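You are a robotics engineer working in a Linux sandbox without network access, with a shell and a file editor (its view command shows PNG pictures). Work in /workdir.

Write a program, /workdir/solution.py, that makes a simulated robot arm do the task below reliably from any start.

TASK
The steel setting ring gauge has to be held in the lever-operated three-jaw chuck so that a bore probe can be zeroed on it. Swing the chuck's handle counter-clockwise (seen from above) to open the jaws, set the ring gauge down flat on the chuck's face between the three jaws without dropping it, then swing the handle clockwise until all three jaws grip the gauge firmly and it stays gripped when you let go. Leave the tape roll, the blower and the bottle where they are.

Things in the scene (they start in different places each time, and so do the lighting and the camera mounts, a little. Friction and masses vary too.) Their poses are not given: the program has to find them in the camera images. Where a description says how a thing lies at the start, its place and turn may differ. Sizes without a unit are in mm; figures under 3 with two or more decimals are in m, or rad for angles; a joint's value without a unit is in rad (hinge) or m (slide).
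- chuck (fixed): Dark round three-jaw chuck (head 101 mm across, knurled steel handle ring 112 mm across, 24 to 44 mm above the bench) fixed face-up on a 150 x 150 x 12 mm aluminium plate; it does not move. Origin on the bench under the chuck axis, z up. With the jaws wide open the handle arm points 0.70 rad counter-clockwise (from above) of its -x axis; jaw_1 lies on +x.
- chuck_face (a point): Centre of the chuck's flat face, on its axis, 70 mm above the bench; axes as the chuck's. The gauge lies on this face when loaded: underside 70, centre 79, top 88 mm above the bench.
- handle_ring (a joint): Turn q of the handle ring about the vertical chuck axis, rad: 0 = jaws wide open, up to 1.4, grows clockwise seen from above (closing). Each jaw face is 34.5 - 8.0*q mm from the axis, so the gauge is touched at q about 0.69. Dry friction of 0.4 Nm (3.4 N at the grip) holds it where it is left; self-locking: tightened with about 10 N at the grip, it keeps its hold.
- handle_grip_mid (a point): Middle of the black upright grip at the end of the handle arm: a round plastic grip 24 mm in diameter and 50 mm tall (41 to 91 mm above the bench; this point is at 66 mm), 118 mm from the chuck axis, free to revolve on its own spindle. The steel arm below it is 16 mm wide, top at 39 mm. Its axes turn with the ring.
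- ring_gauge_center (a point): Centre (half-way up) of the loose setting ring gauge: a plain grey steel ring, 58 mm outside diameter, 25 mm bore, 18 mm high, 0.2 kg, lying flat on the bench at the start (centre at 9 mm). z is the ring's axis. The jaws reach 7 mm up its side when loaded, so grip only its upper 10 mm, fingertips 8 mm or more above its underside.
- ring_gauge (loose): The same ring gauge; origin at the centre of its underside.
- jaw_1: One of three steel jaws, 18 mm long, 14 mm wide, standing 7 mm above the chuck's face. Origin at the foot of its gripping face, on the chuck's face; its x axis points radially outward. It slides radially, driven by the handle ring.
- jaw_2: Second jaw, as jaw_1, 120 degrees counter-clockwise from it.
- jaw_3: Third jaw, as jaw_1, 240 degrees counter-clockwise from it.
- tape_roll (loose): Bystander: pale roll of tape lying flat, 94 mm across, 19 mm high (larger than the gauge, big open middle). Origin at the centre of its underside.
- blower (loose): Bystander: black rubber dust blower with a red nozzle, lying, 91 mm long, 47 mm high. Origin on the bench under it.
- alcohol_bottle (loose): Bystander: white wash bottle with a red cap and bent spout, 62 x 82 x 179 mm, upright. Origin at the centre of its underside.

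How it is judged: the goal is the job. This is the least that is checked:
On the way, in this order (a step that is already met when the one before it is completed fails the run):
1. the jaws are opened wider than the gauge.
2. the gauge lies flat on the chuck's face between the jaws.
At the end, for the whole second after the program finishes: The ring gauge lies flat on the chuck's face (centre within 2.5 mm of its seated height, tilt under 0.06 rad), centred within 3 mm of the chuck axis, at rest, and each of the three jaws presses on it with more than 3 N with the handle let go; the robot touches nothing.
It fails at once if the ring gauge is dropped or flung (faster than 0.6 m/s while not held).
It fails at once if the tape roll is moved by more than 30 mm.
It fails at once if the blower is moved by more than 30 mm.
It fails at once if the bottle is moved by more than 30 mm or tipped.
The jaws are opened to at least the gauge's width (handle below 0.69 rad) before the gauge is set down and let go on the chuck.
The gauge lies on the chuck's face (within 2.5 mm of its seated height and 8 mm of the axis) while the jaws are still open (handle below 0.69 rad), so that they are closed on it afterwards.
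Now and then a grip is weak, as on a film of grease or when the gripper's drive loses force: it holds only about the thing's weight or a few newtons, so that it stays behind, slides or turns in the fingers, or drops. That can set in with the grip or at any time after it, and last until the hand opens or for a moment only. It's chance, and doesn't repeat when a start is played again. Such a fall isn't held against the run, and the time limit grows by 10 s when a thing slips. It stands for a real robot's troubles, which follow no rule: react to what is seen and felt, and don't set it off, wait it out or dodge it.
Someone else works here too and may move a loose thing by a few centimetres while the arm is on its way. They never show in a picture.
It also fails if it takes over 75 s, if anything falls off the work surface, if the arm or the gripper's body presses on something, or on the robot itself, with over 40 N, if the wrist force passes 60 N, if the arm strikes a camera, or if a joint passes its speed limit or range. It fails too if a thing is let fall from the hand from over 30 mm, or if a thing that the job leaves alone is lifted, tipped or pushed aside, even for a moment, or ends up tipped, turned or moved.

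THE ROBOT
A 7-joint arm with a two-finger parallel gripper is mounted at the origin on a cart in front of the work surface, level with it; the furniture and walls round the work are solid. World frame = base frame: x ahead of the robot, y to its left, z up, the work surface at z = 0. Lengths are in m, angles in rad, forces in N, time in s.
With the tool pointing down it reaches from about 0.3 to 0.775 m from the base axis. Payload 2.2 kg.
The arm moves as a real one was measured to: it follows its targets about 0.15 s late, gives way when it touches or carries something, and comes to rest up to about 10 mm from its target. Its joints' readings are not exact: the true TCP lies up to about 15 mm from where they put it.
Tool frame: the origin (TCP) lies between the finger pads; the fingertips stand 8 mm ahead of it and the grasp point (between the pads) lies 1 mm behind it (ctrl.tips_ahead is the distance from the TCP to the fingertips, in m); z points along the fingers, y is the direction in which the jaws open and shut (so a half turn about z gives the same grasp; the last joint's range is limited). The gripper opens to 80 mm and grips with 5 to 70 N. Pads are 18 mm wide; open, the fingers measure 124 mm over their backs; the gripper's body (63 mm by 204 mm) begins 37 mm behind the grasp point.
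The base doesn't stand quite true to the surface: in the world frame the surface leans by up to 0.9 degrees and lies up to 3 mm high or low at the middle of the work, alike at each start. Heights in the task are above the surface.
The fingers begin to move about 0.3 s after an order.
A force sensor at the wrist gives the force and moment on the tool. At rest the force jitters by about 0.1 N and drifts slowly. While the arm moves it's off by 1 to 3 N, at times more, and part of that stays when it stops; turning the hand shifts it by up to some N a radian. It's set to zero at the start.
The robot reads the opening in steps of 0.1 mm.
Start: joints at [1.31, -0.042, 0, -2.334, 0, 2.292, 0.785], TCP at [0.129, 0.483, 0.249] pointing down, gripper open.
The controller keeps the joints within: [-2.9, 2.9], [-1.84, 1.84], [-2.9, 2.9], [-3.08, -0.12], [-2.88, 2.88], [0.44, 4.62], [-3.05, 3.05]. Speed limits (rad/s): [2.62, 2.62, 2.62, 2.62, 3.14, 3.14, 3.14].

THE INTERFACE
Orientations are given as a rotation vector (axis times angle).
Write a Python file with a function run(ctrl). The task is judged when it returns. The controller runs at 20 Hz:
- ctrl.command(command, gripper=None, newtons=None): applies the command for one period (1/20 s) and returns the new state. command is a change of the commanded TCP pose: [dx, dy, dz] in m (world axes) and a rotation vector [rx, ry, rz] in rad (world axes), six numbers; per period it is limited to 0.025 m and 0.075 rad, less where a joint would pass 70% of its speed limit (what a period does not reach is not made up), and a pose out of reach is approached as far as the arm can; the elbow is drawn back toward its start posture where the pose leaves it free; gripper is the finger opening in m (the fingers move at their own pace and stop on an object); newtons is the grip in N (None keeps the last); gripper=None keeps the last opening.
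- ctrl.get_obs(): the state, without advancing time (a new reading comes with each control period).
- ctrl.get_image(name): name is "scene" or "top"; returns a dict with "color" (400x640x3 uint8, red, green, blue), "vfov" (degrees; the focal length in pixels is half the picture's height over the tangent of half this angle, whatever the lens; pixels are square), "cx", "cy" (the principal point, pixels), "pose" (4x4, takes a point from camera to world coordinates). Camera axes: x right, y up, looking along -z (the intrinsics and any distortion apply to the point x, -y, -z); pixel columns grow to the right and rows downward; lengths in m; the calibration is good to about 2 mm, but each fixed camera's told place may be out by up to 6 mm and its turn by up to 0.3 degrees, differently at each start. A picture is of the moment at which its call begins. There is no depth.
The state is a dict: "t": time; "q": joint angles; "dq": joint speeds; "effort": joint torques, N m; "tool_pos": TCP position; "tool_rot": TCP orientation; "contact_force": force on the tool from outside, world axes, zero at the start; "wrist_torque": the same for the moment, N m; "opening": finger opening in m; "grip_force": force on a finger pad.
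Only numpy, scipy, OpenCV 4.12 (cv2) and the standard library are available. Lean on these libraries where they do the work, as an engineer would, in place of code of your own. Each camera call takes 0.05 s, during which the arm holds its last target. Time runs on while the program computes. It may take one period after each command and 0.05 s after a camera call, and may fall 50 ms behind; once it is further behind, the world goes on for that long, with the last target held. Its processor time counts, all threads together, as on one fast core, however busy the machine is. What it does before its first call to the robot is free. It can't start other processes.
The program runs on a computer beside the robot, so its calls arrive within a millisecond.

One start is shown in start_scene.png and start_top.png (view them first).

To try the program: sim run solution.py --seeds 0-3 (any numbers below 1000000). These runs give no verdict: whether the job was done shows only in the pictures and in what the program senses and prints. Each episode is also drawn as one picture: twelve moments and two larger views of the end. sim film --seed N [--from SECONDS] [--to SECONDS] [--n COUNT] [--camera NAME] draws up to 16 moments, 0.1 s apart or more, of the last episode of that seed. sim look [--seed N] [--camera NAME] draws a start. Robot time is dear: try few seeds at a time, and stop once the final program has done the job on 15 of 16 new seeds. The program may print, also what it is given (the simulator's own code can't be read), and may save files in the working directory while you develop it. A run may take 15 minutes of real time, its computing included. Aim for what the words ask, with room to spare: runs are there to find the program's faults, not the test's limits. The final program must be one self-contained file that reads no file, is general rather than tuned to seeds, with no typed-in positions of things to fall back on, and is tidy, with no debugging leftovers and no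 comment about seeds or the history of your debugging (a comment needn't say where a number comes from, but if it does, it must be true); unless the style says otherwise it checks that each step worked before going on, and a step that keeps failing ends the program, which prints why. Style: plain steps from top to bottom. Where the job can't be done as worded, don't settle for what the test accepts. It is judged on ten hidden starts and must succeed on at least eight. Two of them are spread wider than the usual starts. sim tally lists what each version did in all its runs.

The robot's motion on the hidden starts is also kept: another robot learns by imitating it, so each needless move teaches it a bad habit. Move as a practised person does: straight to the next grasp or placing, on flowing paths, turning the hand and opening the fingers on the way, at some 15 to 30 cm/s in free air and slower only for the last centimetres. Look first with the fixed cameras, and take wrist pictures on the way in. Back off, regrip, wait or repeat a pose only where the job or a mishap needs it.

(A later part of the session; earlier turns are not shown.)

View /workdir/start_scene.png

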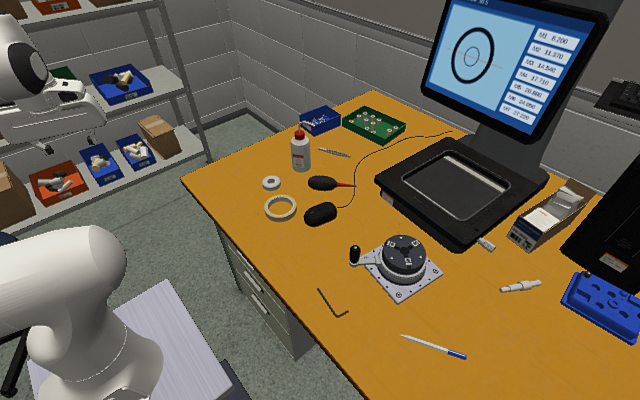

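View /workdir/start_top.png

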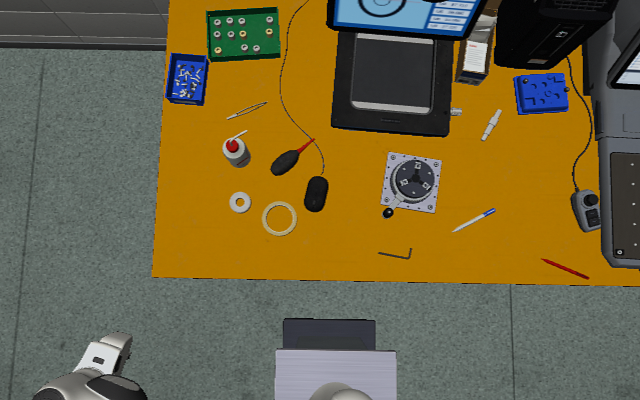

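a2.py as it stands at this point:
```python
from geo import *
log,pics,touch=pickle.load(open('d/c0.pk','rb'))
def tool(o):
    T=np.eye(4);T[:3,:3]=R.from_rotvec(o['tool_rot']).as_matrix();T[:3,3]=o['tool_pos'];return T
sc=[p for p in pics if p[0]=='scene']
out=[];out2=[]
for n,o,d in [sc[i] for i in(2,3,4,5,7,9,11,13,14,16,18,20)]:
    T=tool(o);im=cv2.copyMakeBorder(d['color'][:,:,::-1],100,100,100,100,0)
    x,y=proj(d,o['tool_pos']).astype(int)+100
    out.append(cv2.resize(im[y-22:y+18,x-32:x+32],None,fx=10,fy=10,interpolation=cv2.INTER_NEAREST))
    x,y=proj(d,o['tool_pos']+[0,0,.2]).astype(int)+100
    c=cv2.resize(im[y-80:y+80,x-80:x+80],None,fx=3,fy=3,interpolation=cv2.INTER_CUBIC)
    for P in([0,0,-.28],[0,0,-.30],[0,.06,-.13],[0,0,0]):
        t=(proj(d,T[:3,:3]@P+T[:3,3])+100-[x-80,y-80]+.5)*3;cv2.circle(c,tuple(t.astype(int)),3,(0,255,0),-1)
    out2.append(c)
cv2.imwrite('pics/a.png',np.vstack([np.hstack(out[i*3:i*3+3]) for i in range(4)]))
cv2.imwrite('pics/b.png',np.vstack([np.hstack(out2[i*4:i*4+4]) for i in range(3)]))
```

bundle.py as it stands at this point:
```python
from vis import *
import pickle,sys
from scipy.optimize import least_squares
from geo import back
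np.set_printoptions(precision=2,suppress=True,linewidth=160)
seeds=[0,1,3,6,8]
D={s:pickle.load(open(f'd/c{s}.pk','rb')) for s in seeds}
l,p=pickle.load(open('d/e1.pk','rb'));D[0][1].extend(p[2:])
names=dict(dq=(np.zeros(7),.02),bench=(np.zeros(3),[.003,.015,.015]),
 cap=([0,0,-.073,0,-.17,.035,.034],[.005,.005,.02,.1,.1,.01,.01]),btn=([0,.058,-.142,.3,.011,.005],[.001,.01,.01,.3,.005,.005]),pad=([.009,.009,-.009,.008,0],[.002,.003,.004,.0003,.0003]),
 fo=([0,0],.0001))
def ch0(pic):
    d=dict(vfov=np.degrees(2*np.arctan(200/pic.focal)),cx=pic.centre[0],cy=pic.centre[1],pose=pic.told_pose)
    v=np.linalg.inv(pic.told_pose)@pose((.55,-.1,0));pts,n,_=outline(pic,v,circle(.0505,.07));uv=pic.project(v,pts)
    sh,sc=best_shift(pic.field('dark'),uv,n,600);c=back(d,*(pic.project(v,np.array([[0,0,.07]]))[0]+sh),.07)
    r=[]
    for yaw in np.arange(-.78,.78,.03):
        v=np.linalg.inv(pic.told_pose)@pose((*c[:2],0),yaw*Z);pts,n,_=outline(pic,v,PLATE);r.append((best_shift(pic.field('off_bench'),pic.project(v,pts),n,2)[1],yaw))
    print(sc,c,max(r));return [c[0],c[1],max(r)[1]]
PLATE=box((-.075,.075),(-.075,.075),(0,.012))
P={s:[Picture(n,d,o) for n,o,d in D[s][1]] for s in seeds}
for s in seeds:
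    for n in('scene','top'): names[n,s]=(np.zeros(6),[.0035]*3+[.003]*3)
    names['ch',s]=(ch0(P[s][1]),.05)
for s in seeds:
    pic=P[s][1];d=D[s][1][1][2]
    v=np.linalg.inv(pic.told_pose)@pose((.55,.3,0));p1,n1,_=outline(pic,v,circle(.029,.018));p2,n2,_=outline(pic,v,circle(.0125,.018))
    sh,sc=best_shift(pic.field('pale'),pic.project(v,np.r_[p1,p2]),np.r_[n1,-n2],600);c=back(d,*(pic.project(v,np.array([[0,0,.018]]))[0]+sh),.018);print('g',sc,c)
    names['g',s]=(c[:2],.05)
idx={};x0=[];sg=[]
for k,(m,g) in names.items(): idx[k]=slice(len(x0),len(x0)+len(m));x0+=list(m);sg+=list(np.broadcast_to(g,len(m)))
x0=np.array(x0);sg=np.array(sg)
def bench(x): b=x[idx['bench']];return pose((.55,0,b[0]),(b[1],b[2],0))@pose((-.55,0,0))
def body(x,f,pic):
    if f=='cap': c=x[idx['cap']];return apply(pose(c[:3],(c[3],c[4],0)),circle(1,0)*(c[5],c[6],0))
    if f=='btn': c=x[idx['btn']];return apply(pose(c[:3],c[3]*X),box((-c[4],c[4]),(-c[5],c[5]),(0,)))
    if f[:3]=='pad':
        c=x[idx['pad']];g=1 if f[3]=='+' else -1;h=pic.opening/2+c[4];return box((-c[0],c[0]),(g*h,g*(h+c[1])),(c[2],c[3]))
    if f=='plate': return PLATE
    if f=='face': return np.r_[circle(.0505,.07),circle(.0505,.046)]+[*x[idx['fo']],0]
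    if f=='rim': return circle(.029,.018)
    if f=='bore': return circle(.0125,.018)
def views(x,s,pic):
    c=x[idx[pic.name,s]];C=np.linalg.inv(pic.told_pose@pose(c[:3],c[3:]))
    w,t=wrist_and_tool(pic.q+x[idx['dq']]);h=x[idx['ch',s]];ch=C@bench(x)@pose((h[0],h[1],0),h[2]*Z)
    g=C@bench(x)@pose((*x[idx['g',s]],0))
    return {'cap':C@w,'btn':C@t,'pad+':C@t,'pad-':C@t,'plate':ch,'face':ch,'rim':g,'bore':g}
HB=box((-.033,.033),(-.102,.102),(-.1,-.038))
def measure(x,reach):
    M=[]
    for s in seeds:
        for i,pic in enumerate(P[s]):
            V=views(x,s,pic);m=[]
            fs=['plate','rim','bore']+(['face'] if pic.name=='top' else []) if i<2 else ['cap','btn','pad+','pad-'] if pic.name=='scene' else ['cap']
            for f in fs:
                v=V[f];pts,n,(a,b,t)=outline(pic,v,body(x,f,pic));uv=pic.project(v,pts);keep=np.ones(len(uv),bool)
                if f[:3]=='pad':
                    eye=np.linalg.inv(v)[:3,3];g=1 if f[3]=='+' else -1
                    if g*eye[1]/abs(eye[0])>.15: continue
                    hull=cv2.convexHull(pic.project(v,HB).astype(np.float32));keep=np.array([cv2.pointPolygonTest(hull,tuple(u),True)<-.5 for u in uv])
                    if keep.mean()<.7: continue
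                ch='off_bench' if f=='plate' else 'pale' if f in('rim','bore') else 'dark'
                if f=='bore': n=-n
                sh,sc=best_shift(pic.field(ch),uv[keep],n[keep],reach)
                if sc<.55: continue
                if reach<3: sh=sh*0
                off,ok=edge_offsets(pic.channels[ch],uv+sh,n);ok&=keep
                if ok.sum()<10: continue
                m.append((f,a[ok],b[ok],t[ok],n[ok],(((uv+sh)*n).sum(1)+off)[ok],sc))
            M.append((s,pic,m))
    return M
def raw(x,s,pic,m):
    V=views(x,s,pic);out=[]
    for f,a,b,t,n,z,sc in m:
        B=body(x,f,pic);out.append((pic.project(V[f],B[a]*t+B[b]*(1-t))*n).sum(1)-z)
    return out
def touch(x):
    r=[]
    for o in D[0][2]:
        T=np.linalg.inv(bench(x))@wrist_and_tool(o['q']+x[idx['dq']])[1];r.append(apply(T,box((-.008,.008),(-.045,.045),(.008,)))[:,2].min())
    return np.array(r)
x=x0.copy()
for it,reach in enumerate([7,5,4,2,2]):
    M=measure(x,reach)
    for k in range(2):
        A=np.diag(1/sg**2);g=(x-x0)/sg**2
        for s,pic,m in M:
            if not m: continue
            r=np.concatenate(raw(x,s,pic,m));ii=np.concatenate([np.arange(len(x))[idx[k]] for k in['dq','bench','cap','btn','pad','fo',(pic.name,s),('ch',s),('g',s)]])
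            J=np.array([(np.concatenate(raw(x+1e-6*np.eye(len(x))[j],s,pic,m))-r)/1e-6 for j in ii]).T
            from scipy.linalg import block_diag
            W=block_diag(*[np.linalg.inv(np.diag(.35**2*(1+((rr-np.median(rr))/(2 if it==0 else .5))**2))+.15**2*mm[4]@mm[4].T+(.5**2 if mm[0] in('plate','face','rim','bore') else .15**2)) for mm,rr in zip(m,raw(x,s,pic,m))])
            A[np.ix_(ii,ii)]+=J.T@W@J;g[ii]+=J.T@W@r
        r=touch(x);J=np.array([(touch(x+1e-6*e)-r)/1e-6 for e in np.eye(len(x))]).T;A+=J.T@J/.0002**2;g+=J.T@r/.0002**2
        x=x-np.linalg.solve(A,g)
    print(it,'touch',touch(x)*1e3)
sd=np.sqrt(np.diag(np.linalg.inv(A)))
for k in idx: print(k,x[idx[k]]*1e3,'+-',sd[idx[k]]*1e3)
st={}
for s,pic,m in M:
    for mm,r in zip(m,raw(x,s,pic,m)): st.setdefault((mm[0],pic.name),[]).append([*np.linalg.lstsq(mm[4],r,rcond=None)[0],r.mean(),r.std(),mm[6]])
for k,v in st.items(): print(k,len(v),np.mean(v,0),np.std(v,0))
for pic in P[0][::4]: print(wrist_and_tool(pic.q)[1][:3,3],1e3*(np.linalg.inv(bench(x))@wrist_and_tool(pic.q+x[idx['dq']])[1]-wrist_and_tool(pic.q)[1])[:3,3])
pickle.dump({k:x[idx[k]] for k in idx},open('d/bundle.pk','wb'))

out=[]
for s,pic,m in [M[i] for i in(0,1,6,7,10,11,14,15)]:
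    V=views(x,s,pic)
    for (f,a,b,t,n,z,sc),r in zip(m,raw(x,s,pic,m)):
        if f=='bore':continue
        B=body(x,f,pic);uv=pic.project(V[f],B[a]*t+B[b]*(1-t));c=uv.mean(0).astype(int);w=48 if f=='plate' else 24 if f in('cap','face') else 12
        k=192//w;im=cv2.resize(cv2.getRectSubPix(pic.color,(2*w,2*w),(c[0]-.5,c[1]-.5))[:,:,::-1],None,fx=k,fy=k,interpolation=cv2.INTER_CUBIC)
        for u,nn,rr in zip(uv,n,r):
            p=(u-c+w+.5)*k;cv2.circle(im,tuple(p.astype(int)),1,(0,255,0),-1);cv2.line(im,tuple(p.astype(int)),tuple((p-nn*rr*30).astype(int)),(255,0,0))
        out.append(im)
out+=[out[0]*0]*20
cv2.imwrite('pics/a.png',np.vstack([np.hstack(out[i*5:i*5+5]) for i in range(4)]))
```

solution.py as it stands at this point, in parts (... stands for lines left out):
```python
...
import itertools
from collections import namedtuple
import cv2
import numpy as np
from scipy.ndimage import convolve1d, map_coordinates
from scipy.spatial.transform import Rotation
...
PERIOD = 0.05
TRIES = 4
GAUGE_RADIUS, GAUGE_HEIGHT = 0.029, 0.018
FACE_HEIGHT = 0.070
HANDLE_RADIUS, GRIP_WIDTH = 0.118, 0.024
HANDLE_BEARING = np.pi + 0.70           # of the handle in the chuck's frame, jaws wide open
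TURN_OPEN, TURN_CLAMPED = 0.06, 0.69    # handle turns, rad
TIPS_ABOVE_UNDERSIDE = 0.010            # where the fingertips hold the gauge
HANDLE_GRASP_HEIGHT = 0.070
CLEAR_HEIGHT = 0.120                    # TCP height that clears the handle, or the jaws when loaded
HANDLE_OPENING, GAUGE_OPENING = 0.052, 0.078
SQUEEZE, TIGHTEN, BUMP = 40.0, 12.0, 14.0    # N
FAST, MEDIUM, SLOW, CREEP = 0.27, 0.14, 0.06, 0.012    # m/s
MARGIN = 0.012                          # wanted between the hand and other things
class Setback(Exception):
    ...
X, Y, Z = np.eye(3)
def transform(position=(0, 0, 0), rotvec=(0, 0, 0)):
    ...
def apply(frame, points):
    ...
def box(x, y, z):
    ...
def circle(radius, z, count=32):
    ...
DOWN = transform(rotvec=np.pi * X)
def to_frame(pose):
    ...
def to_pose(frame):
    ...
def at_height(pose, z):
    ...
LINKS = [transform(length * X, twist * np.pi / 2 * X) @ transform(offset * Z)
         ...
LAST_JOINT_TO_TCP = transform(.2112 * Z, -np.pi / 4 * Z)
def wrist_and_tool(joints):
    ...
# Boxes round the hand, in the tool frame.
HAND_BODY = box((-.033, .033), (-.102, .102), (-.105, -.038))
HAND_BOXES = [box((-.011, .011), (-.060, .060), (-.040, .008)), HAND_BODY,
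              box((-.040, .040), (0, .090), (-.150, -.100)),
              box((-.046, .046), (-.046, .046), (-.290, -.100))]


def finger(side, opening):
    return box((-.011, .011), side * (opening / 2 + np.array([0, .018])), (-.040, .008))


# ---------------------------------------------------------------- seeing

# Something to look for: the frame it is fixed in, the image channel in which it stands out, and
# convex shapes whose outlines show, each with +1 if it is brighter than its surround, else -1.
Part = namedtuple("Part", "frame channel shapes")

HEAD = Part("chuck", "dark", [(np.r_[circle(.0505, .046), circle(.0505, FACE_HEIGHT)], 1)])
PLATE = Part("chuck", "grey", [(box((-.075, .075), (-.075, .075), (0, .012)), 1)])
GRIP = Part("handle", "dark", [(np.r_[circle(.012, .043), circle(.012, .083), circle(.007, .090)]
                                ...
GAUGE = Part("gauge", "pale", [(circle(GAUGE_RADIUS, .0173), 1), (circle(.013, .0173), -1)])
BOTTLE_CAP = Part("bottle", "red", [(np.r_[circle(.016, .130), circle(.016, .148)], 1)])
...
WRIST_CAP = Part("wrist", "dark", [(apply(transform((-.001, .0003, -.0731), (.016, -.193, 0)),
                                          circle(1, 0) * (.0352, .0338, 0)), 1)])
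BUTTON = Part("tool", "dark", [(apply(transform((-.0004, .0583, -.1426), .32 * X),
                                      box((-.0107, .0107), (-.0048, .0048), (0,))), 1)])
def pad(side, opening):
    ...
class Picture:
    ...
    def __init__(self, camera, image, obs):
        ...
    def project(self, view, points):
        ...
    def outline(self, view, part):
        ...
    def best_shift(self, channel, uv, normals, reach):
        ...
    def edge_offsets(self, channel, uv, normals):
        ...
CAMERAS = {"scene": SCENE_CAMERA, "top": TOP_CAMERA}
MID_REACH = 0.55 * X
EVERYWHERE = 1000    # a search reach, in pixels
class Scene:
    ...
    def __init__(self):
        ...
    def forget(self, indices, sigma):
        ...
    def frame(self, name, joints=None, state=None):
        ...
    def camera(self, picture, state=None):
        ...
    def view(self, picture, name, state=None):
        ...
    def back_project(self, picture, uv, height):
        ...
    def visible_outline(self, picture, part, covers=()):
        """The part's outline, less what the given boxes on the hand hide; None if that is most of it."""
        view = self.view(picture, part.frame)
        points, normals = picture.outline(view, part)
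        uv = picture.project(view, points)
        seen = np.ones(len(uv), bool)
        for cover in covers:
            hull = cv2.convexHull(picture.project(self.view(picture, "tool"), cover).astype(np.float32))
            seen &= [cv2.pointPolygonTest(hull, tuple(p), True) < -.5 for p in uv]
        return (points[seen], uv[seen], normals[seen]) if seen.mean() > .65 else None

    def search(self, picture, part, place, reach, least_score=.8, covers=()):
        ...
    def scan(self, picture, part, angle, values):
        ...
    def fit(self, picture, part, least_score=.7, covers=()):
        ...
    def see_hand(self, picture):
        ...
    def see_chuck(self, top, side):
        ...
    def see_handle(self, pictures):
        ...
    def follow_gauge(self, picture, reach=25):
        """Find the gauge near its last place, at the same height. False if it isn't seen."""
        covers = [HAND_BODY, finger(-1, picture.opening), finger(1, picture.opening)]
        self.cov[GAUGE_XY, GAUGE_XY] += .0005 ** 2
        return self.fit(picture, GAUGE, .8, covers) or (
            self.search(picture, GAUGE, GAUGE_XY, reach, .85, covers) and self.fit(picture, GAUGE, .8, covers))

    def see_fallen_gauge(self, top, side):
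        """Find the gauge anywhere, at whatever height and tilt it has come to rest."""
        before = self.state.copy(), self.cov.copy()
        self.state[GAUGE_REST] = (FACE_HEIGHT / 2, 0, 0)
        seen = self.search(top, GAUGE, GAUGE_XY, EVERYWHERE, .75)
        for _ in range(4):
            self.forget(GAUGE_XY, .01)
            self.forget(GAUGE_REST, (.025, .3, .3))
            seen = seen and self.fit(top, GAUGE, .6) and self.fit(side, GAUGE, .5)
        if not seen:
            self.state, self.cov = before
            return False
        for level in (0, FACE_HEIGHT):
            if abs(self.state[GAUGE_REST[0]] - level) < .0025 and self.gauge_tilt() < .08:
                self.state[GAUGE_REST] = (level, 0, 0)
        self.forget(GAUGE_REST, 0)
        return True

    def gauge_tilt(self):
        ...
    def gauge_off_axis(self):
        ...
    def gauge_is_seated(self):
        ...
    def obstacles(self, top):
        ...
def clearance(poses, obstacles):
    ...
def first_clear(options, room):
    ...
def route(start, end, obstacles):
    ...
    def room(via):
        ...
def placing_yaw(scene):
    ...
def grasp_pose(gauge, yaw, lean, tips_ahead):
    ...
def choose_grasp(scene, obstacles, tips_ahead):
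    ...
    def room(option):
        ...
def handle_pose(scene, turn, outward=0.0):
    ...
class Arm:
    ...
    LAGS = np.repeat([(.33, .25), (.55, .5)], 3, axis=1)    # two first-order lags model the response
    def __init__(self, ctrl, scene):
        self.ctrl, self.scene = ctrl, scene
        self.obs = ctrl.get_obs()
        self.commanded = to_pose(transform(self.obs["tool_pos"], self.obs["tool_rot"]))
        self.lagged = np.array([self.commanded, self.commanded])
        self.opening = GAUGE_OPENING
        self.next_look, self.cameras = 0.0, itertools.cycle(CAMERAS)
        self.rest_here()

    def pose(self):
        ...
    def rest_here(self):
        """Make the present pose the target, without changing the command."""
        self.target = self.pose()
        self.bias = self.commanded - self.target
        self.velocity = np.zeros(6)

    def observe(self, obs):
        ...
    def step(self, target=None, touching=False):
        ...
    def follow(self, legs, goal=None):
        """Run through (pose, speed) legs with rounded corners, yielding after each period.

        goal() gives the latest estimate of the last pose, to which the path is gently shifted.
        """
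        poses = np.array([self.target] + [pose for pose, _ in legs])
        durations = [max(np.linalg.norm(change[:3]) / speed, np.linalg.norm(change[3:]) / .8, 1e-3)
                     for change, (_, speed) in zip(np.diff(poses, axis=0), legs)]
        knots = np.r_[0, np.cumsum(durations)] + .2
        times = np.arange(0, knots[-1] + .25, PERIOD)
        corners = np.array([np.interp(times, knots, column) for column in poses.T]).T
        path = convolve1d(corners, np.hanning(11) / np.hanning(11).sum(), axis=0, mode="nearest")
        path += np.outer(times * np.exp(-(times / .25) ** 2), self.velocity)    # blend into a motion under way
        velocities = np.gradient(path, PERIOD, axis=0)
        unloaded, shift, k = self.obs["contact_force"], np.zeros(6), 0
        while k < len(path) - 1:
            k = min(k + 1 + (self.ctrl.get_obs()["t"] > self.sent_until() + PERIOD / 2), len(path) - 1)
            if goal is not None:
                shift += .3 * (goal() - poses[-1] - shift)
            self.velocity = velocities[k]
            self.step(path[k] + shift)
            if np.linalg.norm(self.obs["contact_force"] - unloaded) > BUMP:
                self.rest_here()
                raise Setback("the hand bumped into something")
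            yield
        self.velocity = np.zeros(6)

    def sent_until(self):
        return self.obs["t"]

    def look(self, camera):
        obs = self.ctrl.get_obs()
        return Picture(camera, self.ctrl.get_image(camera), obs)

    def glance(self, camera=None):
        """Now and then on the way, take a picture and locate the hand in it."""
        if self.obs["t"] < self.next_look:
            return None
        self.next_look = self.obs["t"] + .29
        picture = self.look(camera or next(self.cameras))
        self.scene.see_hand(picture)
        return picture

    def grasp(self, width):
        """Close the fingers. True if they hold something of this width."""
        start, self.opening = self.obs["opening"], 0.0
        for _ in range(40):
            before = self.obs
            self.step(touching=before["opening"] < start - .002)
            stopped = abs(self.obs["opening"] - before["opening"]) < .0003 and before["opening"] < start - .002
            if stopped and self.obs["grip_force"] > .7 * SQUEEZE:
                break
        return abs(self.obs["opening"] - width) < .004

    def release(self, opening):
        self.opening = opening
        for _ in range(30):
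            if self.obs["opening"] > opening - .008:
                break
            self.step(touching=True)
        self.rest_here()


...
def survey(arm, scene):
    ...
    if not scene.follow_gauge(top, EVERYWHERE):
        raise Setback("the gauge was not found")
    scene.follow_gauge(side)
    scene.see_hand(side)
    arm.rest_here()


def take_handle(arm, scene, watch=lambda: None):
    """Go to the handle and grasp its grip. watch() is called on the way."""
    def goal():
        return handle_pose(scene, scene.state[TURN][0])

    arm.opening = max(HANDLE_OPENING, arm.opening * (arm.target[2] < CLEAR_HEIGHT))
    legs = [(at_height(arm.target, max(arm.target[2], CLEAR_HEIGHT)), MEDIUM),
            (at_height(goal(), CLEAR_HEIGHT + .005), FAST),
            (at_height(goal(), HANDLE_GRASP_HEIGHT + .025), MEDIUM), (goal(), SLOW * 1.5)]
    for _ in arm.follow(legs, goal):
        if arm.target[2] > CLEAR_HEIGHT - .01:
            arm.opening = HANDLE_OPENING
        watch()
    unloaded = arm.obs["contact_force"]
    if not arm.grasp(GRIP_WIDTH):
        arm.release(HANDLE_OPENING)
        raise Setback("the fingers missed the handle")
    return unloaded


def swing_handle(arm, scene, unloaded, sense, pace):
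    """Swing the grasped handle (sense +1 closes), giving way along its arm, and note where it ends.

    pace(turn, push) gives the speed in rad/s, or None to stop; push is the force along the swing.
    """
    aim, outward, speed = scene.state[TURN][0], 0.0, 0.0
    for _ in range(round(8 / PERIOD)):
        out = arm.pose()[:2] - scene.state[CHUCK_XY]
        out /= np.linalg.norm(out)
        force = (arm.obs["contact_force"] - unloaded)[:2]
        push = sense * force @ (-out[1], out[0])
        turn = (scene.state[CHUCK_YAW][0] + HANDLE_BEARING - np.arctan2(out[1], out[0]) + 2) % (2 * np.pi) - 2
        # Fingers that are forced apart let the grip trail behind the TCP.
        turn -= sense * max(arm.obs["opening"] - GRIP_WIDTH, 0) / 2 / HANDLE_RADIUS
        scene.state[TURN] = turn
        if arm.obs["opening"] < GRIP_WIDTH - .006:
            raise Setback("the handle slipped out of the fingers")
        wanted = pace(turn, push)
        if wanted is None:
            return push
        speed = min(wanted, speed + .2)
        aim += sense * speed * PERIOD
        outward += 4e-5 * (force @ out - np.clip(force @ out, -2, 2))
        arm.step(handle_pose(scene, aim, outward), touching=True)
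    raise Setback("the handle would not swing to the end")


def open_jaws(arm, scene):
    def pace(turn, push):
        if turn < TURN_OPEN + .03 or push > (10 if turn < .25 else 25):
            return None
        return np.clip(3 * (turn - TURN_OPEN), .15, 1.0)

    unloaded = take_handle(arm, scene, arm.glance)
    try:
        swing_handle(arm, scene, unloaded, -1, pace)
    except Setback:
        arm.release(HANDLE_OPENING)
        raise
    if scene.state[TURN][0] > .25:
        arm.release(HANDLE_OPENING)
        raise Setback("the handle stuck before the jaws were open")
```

```bash
cd /workdir; python3 - <<'E'
s=open('solution.py').read()
s=s[:s.index("def open_jaws")]
s=s.replace("""            k = min(k + 1 + (self.ctrl.get_obs()["t"] > self.sent_until() + PERIOD / 2), len(path) - 1)
""","""            skipped = self.ctrl.get_obs()["t"] - self.obs["t"] > PERIOD / 2    # a picture took a period
            k = min(k + 1 + skipped, len(path) - 1)
""").replace("""    def sent_until(self):
        return self.obs["t"]

""","")
s=s.replace("""                self.rest_here()
                raise Setback("the hand bumped""","""                self.velocity = np.zeros(6)
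                self.step(self.pose(), touching=True)
                raise Setback("the hand bumped""")
a=s.index("    def grasp(self");b=s.index("    def release(self")
s=s[:a]+'''    def move(self, legs):
        for _ in self.follow(legs):
            pass

    def holds(self, width):
        return self.opening == 0 and abs(self.obs["opening"] - width) < .004

    def grasp(self, width):
        """Close the fingers. True if they have a firm hold on something of this width."""
        start, self.opening, still = self.obs["opening"], 0.0, 0
        for _ in range(40):
            before = self.obs["opening"]
            closing = before < start - .002
            self.step(touching=closing)
            still += closing and abs(self.obs["opening"] - before) < .0003
            firm = self.obs["grip_force"] > SQUEEZE / 2
            if still >= (1 if firm else 4):
                break
        return self.holds(width) and firm

'''+s[b:]
s=s.replace("if seen.mean() > .65 else","if seen.mean() > .5 else")
s=s.replace("""        covers = [HAND_BODY, finger(-1, picture.opening), finger(1, picture.opening)]
""","""        covers = hand_covers(picture.opening)
""")
a=s.index("def finger(");b=s.index("# ---------------------------------------------------------------- seeing")
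s=s[:a]+'''def hand_covers(opening):
    """The parts of the hand that may hide a thing between the fingers."""
    return [HAND_BODY] + [box((-.011, .011), side * (opening / 2 + np.array([0, .018])), (-.040, .008))
                          for side in (-1, 1)]


'''+s[b:]
s=s.replace('''    def see_fallen_gauge(''','''    def see_placed_gauge(self, picture):
        """Measure the place and tilt of the gauge on the chuck's face."""
        self.state[GAUGE_XY], self.state[GAUGE_REST] = self.state[CHUCK_XY], (FACE_HEIGHT, 0, 0)
        for _ in range(2):
            self.forget(GAUGE_XY, .004)
            self.forget(GAUGE_REST, (0, .1, .1))
            if not self.fit(picture, GAUGE, .7, hand_covers(picture.opening)):
                return False
        return True

    def see_fallen_gauge(''')
s=s.replace('''    unloaded = arm.obs["contact_force"]
    if not arm.grasp(GRIP_WIDTH):
        arm.release(HANDLE_OPENING)
        raise Setback("the fingers missed the handle")''','''    unloaded = arm.obs["contact_force"]
    if not arm.grasp(GRIP_WIDTH):
        raise Setback("the fingers got no firm hold on the handle")''')
a=s.index("def take_handle");b=s.index('    unloaded = arm.obs["contact_force"]\n    if not arm.grasp')
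s=s[:a]+'''def take_handle(arm, scene, looking):
    """Go to the handle and grasp its grip. Returns the force reading with no load on the hand."""
    def goal():
        return handle_pose(scene, scene.state[TURN][0])

    legs = [(goal(), SLOW)]
    if np.linalg.norm(goal()[:3] - arm.target[:3]) > .008:
        legs = [(at_height(arm.target, max(arm.target[2], CLEAR_HEIGHT)), MEDIUM),
                (at_height(goal(), CLEAR_HEIGHT + .005), FAST),
                (at_height(goal(), HANDLE_GRASP_HEIGHT + .02), MEDIUM)] + legs
    for _ in arm.follow(legs, goal):
        if arm.target[2] > CLEAR_HEIGHT - .01:
            arm.opening = HANDLE_OPENING
        if looking and arm.target[2] > CLEAR_HEIGHT - .01:
            arm.glance()
'''+s[b:]
s=s.replace('''    pace(turn, push) gives the speed in rad/s, or None to stop; push is the force along the swing.
    """
    aim, outward, speed = scene.state[TURN][0], 0.0, 0.0
''','''    pace(turn, pushes) gives the speed in rad/s, or None to stop, from the forces along the swing so far.
    """
    aim, outward, speed, pushes = scene.state[TURN][0], 0.0, 0.0, []
''').replace("        push = sense * force @ (-out[1], out[0])","        pushes.append(sense * force @ (-out[1], out[0]))").replace("""pace(turn, push)
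        if wanted is None:
            return push""","""pace(turn, pushes)
        if wanted is None:
            return""")
s+='''def open_jaws(arm, scene):
    def pace(turn, pushes):
        if turn < TURN_OPEN + .03 or pushes[-1] > (10 if turn < .25 else 25):
            return None
        return np.clip(3 * (turn - TURN_OPEN), .15, 1.0)

    swing_handle(arm, scene, take_handle(arm, scene, looking=True), -1, pace)
    if scene.state[TURN][0] > .25:
        raise Setback("the handle stuck before the jaws were open")
    arm.release(HANDLE_OPENING)


def refind_handle(arm, scene):
    arm.release(HANDLE_OPENING)
    if not scene.see_handle([arm.look("scene")]):
        arm.move([(at_height(arm.target, CLEAR_HEIGHT + .05), MEDIUM)])
        scene.see_handle([arm.look("scene"), arm.look("top")])


def travel_height(scene, pose, floor):
    """The height to keep at a pose: a little over the floor given, and more near the chuck."""
    near_chuck = np.linalg.norm(pose[:2] - scene.state[CHUCK_XY]) < .17
    return max(floor, CLEAR_HEIGHT * near_chuck)


def reach_for_gauge(arm, scene, obstacles):
    """Bring the open fingers down round the gauge. False if it was moved meanwhile."""
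    yaw, lean = choose_grasp(scene, obstacles, arm.ctrl.tips_ahead)

    def goal():
        return grasp_pose(scene.frame("gauge"), yaw, lean, arm.ctrl.tips_ahead)

    planned = goal()
    above = at_height(planned, travel_height(scene, planned, planned[2] + .055))
    start = at_height(arm.target, travel_height(scene, arm.target, max(arm.target[2], above[2])))
    legs = [(start, MEDIUM), *route(start, above, obstacles),
            (at_height(planned, planned[2] + .022), MEDIUM), (planned, SLOW)]
    for _ in arm.follow(legs, goal):
        if arm.target[2] > start[2] - .01:
            arm.opening = GAUGE_OPENING
        away = arm.pose() - planned
        distance = np.linalg.norm(away[:2])
        if distance > .02 or away[2] > .03:
            picture = arm.glance("scene" if distance < .07 else None)
            if picture and not scene.follow_gauge(picture) and distance < .02 \\
                    and scene.visible_outline(picture, GAUGE, hand_covers(picture.opening)):
                raise Setback("the gauge is no longer where it was seen")
            if np.linalg.norm(goal()[:2] - planned[:2]) > .006:
                return False
    return True


def pick_gauge(arm, scene, obstacles):
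    if not any(reach_for_gauge(arm, scene, obstacles) for _ in range(TRIES)):
        raise Setback("the gauge keeps moving")
    if not arm.grasp(2 * GAUGE_RADIUS):
        arm.release(GAUGE_OPENING)
        raise Setback("the fingers got no firm hold on the gauge")
    # The closing fingers centre the gauge between them.
    arm.gauge_in_hand = np.linalg.inv(to_frame(arm.pose())) @ scene.frame("gauge")
    arm.gauge_in_hand[1, 3] = 0
    arm.rest_here()


def place_gauge(arm, scene, obstacles):
    """Carry the gauge to the chuck, lower it until it is felt to land, and let go."""
    def goal():
        upright = transform(np.r_[scene.state[CHUCK_XY], FACE_HEIGHT]) @ np.linalg.inv(arm.gauge_in_hand)
        spin = placing_yaw(scene) - to_pose(upright)[3]
        return to_pose(transform(np.r_[scene.state[CHUCK_XY], FACE_HEIGHT - .008], spin * Z)
                       @ np.linalg.inv(arm.gauge_in_hand))

    lowest = goal()
    seated = lowest[2] + .008
    start = at_height(arm.target, travel_height(scene, arm.target, max(arm.target[2] + .03, .09)))
    legs = [(start, MEDIUM), *route(start, at_height(lowest, seated + .04), obstacles),
            (at_height(lowest, seated + .012), SLOW), (at_height(lowest, seated + .004), 2 * CREEP),
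            (lowest, CREEP)]
    lifts = []
    for _ in arm.follow(legs, goal):
        if not arm.holds(2 * GAUGE_RADIUS):
            raise Setback("the gauge slipped out of the fingers")
        away = arm.pose() - at_height(lowest, seated)
        distance = np.linalg.norm(away[:2])
        lifts.append(arm.obs["contact_force"][2])
        if .02 < distance < .2:
            arm.glance()
        elif distance < .02 and away[2] < .016 and lifts[-1] > np.median(lifts[-7:]) + 3.5:
            break
    else:
        raise Setback("the gauge did not land on the chuck")
    arm.target = arm.target + np.r_[.001 * Z, 0, 0, 0]
    arm.release(GAUGE_OPENING)
    if not (scene.see_placed_gauge(arm.look("scene")) and scene.gauge_is_seated()):
        raise Setback("the gauge is not seen flat between the jaws")


def refind_gauge(arm, scene):
    """After a mishap, see where the gauge is now. Returns a top picture if the hand had to back off."""
    rest_height = scene.state[GAUGE_REST[0]]
    arm.opening = GAUGE_OPENING
    arm.move([(at_height(arm.target, max(arm.target[2], rest_height + .07)), MEDIUM)])
    if not scene.gauge_tilt() and scene.follow_gauge(arm.look("scene"), reach=4):
        arm.release(GAUGE_OPENING)
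        return None
    bearing = np.arctan2(arm.target[1], arm.target[0])
    for swing in (.3, .9, -.6):
        lookout = np.r_[.33 * np.cos(bearing + swing), .33 * np.sin(bearing + swing), .2, arm.target[3], 0, 0]
        arm.move([(at_height(arm.target, max(arm.target[2], CLEAR_HEIGHT)), MEDIUM), (lookout, FAST)])
        top = arm.look("top")
        if scene.see_fallen_gauge(top, arm.look("scene")):
            return top
    raise Setback("the gauge cannot be found any more")


def load_gauge(arm, scene):
    top = arm.look("top")
    scene.follow_gauge(top, EVERYWHERE)
    obstacles = scene.obstacles(top)
    for _ in range(TRIES + 1):
        try:
            if not arm.holds(2 * GAUGE_RADIUS):
                pick_gauge(arm, scene, obstacles)
            place_gauge(arm, scene, obstacles)
            return
        except Setback as why:
            print(f"{arm.obs['t']:.1f} s: {why}")
        if not arm.holds(2 * GAUGE_RADIUS):
            top = refind_gauge(arm, scene)
            if scene.gauge_is_seated():
                return
            if top is not None:
                obstacles = scene.obstacles(top)
    raise Setback("loading the gauge keeps failing")


def clamp_gauge(arm, scene):
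    def pace(turn, pushes):
        if turn > TURN_CLAMPED + .2:
            raise Setback("the jaws closed without meeting the gauge")
        if min(pushes[-3:]) > TIGHTEN:
            return None
        return np.clip(max(3 * (TURN_CLAMPED - .04 - turn) * (pushes[-1] < TIGHTEN),
                           .012 * (TIGHTEN + 3 - pushes[-1])), 0, 1.0)

    swing_handle(arm, scene, take_handle(arm, scene, looking=False), 1, pace)
    if scene.state[TURN][0] < TURN_CLAMPED - .15:
        raise Setback("the handle stuck before the jaws reached the gauge")
    tight = scene.state[TURN][0]
    arm.release(HANDLE_OPENING)
    arm.move([(at_height(arm.target, CLEAR_HEIGHT + .02), MEDIUM)])
    if scene.see_handle([arm.look("scene")]) and scene.state[TURN][0] < tight - .08:
        raise Setback("the handle came loose")


def keep_trying(step, recover, arm, scene):
    for _ in range(TRIES):
        try:
            return step(arm, scene)
        except Setback as why:
            print(f"{arm.obs['t']:.1f} s: {why}")
            recover(arm, scene)
    raise Setback(f"{step.__name__} keeps failing")


def run(ctrl):
    scene = Scene()
    arm = Arm(ctrl, scene)
    try:
        keep_trying(survey, lambda arm, scene: scene.__init__(), arm, scene)
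        keep_trying(open_jaws, refind_handle, arm, scene)
        load_gauge(arm, scene)
        keep_trying(clamp_gauge, refind_handle, arm, scene)
        print("The gauge is clamped in the chuck.")
    except Setback as why:
        print(f"Stopped: {why}")
'''
s=s.replace("        self.opening = GAUGE_OPENING\n        self.next_look","        self.opening, self.gauge_in_hand = GAUGE_OPENING, None\n        self.next_look")
open('solution.py','w').write(s)
E
cat > off.py <<'E'
from solution import *
import solution as S,pickle,time
np.set_printoptions(precision=1,suppress=True,linewidth=170)
q0=np.array([1.30989,-.04242,0,-2.33644,0,2.29235,.78542])
ims=[]
for s in range(24):
    d=pickle.load(open(f'd/i{s}.pk','rb'));o=dict(q=q0,opening=.0805);t=time.process_time()
    top,side=Picture('top',d['top'],o),Picture('scene',d['scene'],o);sc=Scene()
    r=[sc.see_chuck(top,side),sc.follow_gauge(top,EVERYWHERE),sc.follow_gauge(side)];sc.see_hand(side);t1=time.process_time()
    ob=sc.obstacles(top);y,l=choose_grasp(sc,ob,.008);g=grasp_pose(sc.frame('gauge'),y,l,.008)
    a=at_height(handle_pose(sc,.08),.12);b=at_height(g,g[2]+.055);rt=route(a,b,ob);t2=time.process_time()
    x=sc.state;v=rt[0][0]
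    print(s,r,x[CHUCK_XY]*1e3,'%.2f %.2f'%(x[CHUCK_YAW][0],x[TURN][0]),x[GAUGE_XY]*1e3,x[BOTTLE_XY]*1e3,'d%.0f'%(1e3*np.linalg.norm(x[GAUGE_XY]-x[BOTTLE_XY])),'turn %.1f lean %.2f clr %.0f'%(y-placing_yaw(sc),l,1e3*clearance([g,b],ob)),(v-(a+b)/2)[:2]*1e3,'t %.2f %.2f'%(t1-t,t2-t1))
    im=d['top']['color'][:,:,::-1].copy()
    for u in top.project(np.linalg.inv(sc.camera(top)),ob).astype(int):
        if 0<=u[0]<640 and 0<=u[1]<400: im[u[1],u[0]]=(255,0,255)
    for bx in HAND_BOXES[:2]: cv2.polylines(im,[cv2.convexHull(top.project(np.linalg.inv(sc.camera(top))@to_frame(g),bx).astype(np.int32))],True,(0,255,0))
    ims.append(im[90:290,130:450])
cv2.imwrite('pics/a.png',np.vstack([np.hstack(ims[i*6:i*6+6]) for i in range(4)]))
B=pickle.load(open('d/bundle.pk','rb'))
for s in(0,1,3,6,8):
    log,pics,touch=pickle.load(open(f'd/c{s}.pk','rb'));P=[Picture(n,d,o) for n,o,d in pics];sc=Scene()
    sc.see_chuck(P[1],P[0]);sc.follow_gauge(P[1],EVERYWHERE);sc.follow_gauge(P[0]);t=time.process_time()
    rf=Scene();rf.state[JOINT_ERRORS]=B['dq'];rf.state[BENCH]=B['bench']
    for i,p in enumerate(P):
        sc.see_hand(p)
        if i in(3,9,19,41):
            print(s,i,[ (sc.frame('tool',P[k].joints)[:3,3]-rf.frame('tool',P[k].joints)[:3,3]-np.r_[sc.state[I]-B[n,s][:2],0])*1e3 for k,I,n in((18,CHUCK_XY,'ch'),(40,GAUGE_XY,'g'))],sc.state[BENCH]*1e3)
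    print('ms/pic',(time.process_time()-t)/len(P)*1e3)
E
OMP_NUM_THREADS=1 python3 off.py
```

View /workdir/pics/a.png

```text
Traceback (most recent call last):
  File "/workdir/off.py", line 9, in <module>
    r=[sc.see_chuck(top,side),sc.follow_gauge(top,EVERYWHERE),sc.follow_gauge(side)];sc.see_hand(side);t1=time.process_time()
                                                                                     ~~~~~~~~~~~^^^^^^
  File "/workdir/solution.py", line 330, in see_hand
    self.fit(picture, WRIST_CAP, .8)
    ~~~~~~~~^^^^^^^^^^^^^^^^^^^^^^^^
  File "/workdir/solution.py", line 305, in fit
    nudged = picture.project(self.view(picture, part.frame, self.state + step * np.eye(33)), points)
                             ~~~~~~~~~^^^^^^^^^^^^^^^^^^^^^^^^^^^^^^^^^^^^^^^^^^^^^^^^^^^^^
  File "/workdir/solution.py", line 254, in view
    return np.linalg.inv(self.camera(picture, state)) @ self.frame(name, picture.joints, state)
                                                        ~~~~~~~~~~^^^^^^^^^^^^^^^^^^^^^^^^^^^^^
  File "/workdir/solution.py", line 238, in frame
    wrist, tool = wrist_and_tool(joints + s[..., JOINT_ERRORS])
                  ~~~~~~~~~~~~~~^^^^^^^^^^^^^^^^^^^^^^^^^^^^^^^
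  File "/workdir/solution.py", line 93, in wrist_and_tool
    turns = transform(rotvec=joints.T[..., None] * Z)
  File "/workdir/solution.py", line 50, in transform
    out[..., :3, :3] = Rotation.from_rotvec(np.array(rotvec, float)).as_matrix()
                       ~~~~~~~~~~~~~~~~~~~~^^^^^^^^^^^^^^^^^^^^^^^^^
  File "scipy/spatial/transform/_rotation.pyx", line 1280, in scipy.spatial.transform._rotation.Rotation.from_rotvec
ValueError: Expected `rot_vec` to have shape (3,) or (N, 3), got (7, 33, 3)
```

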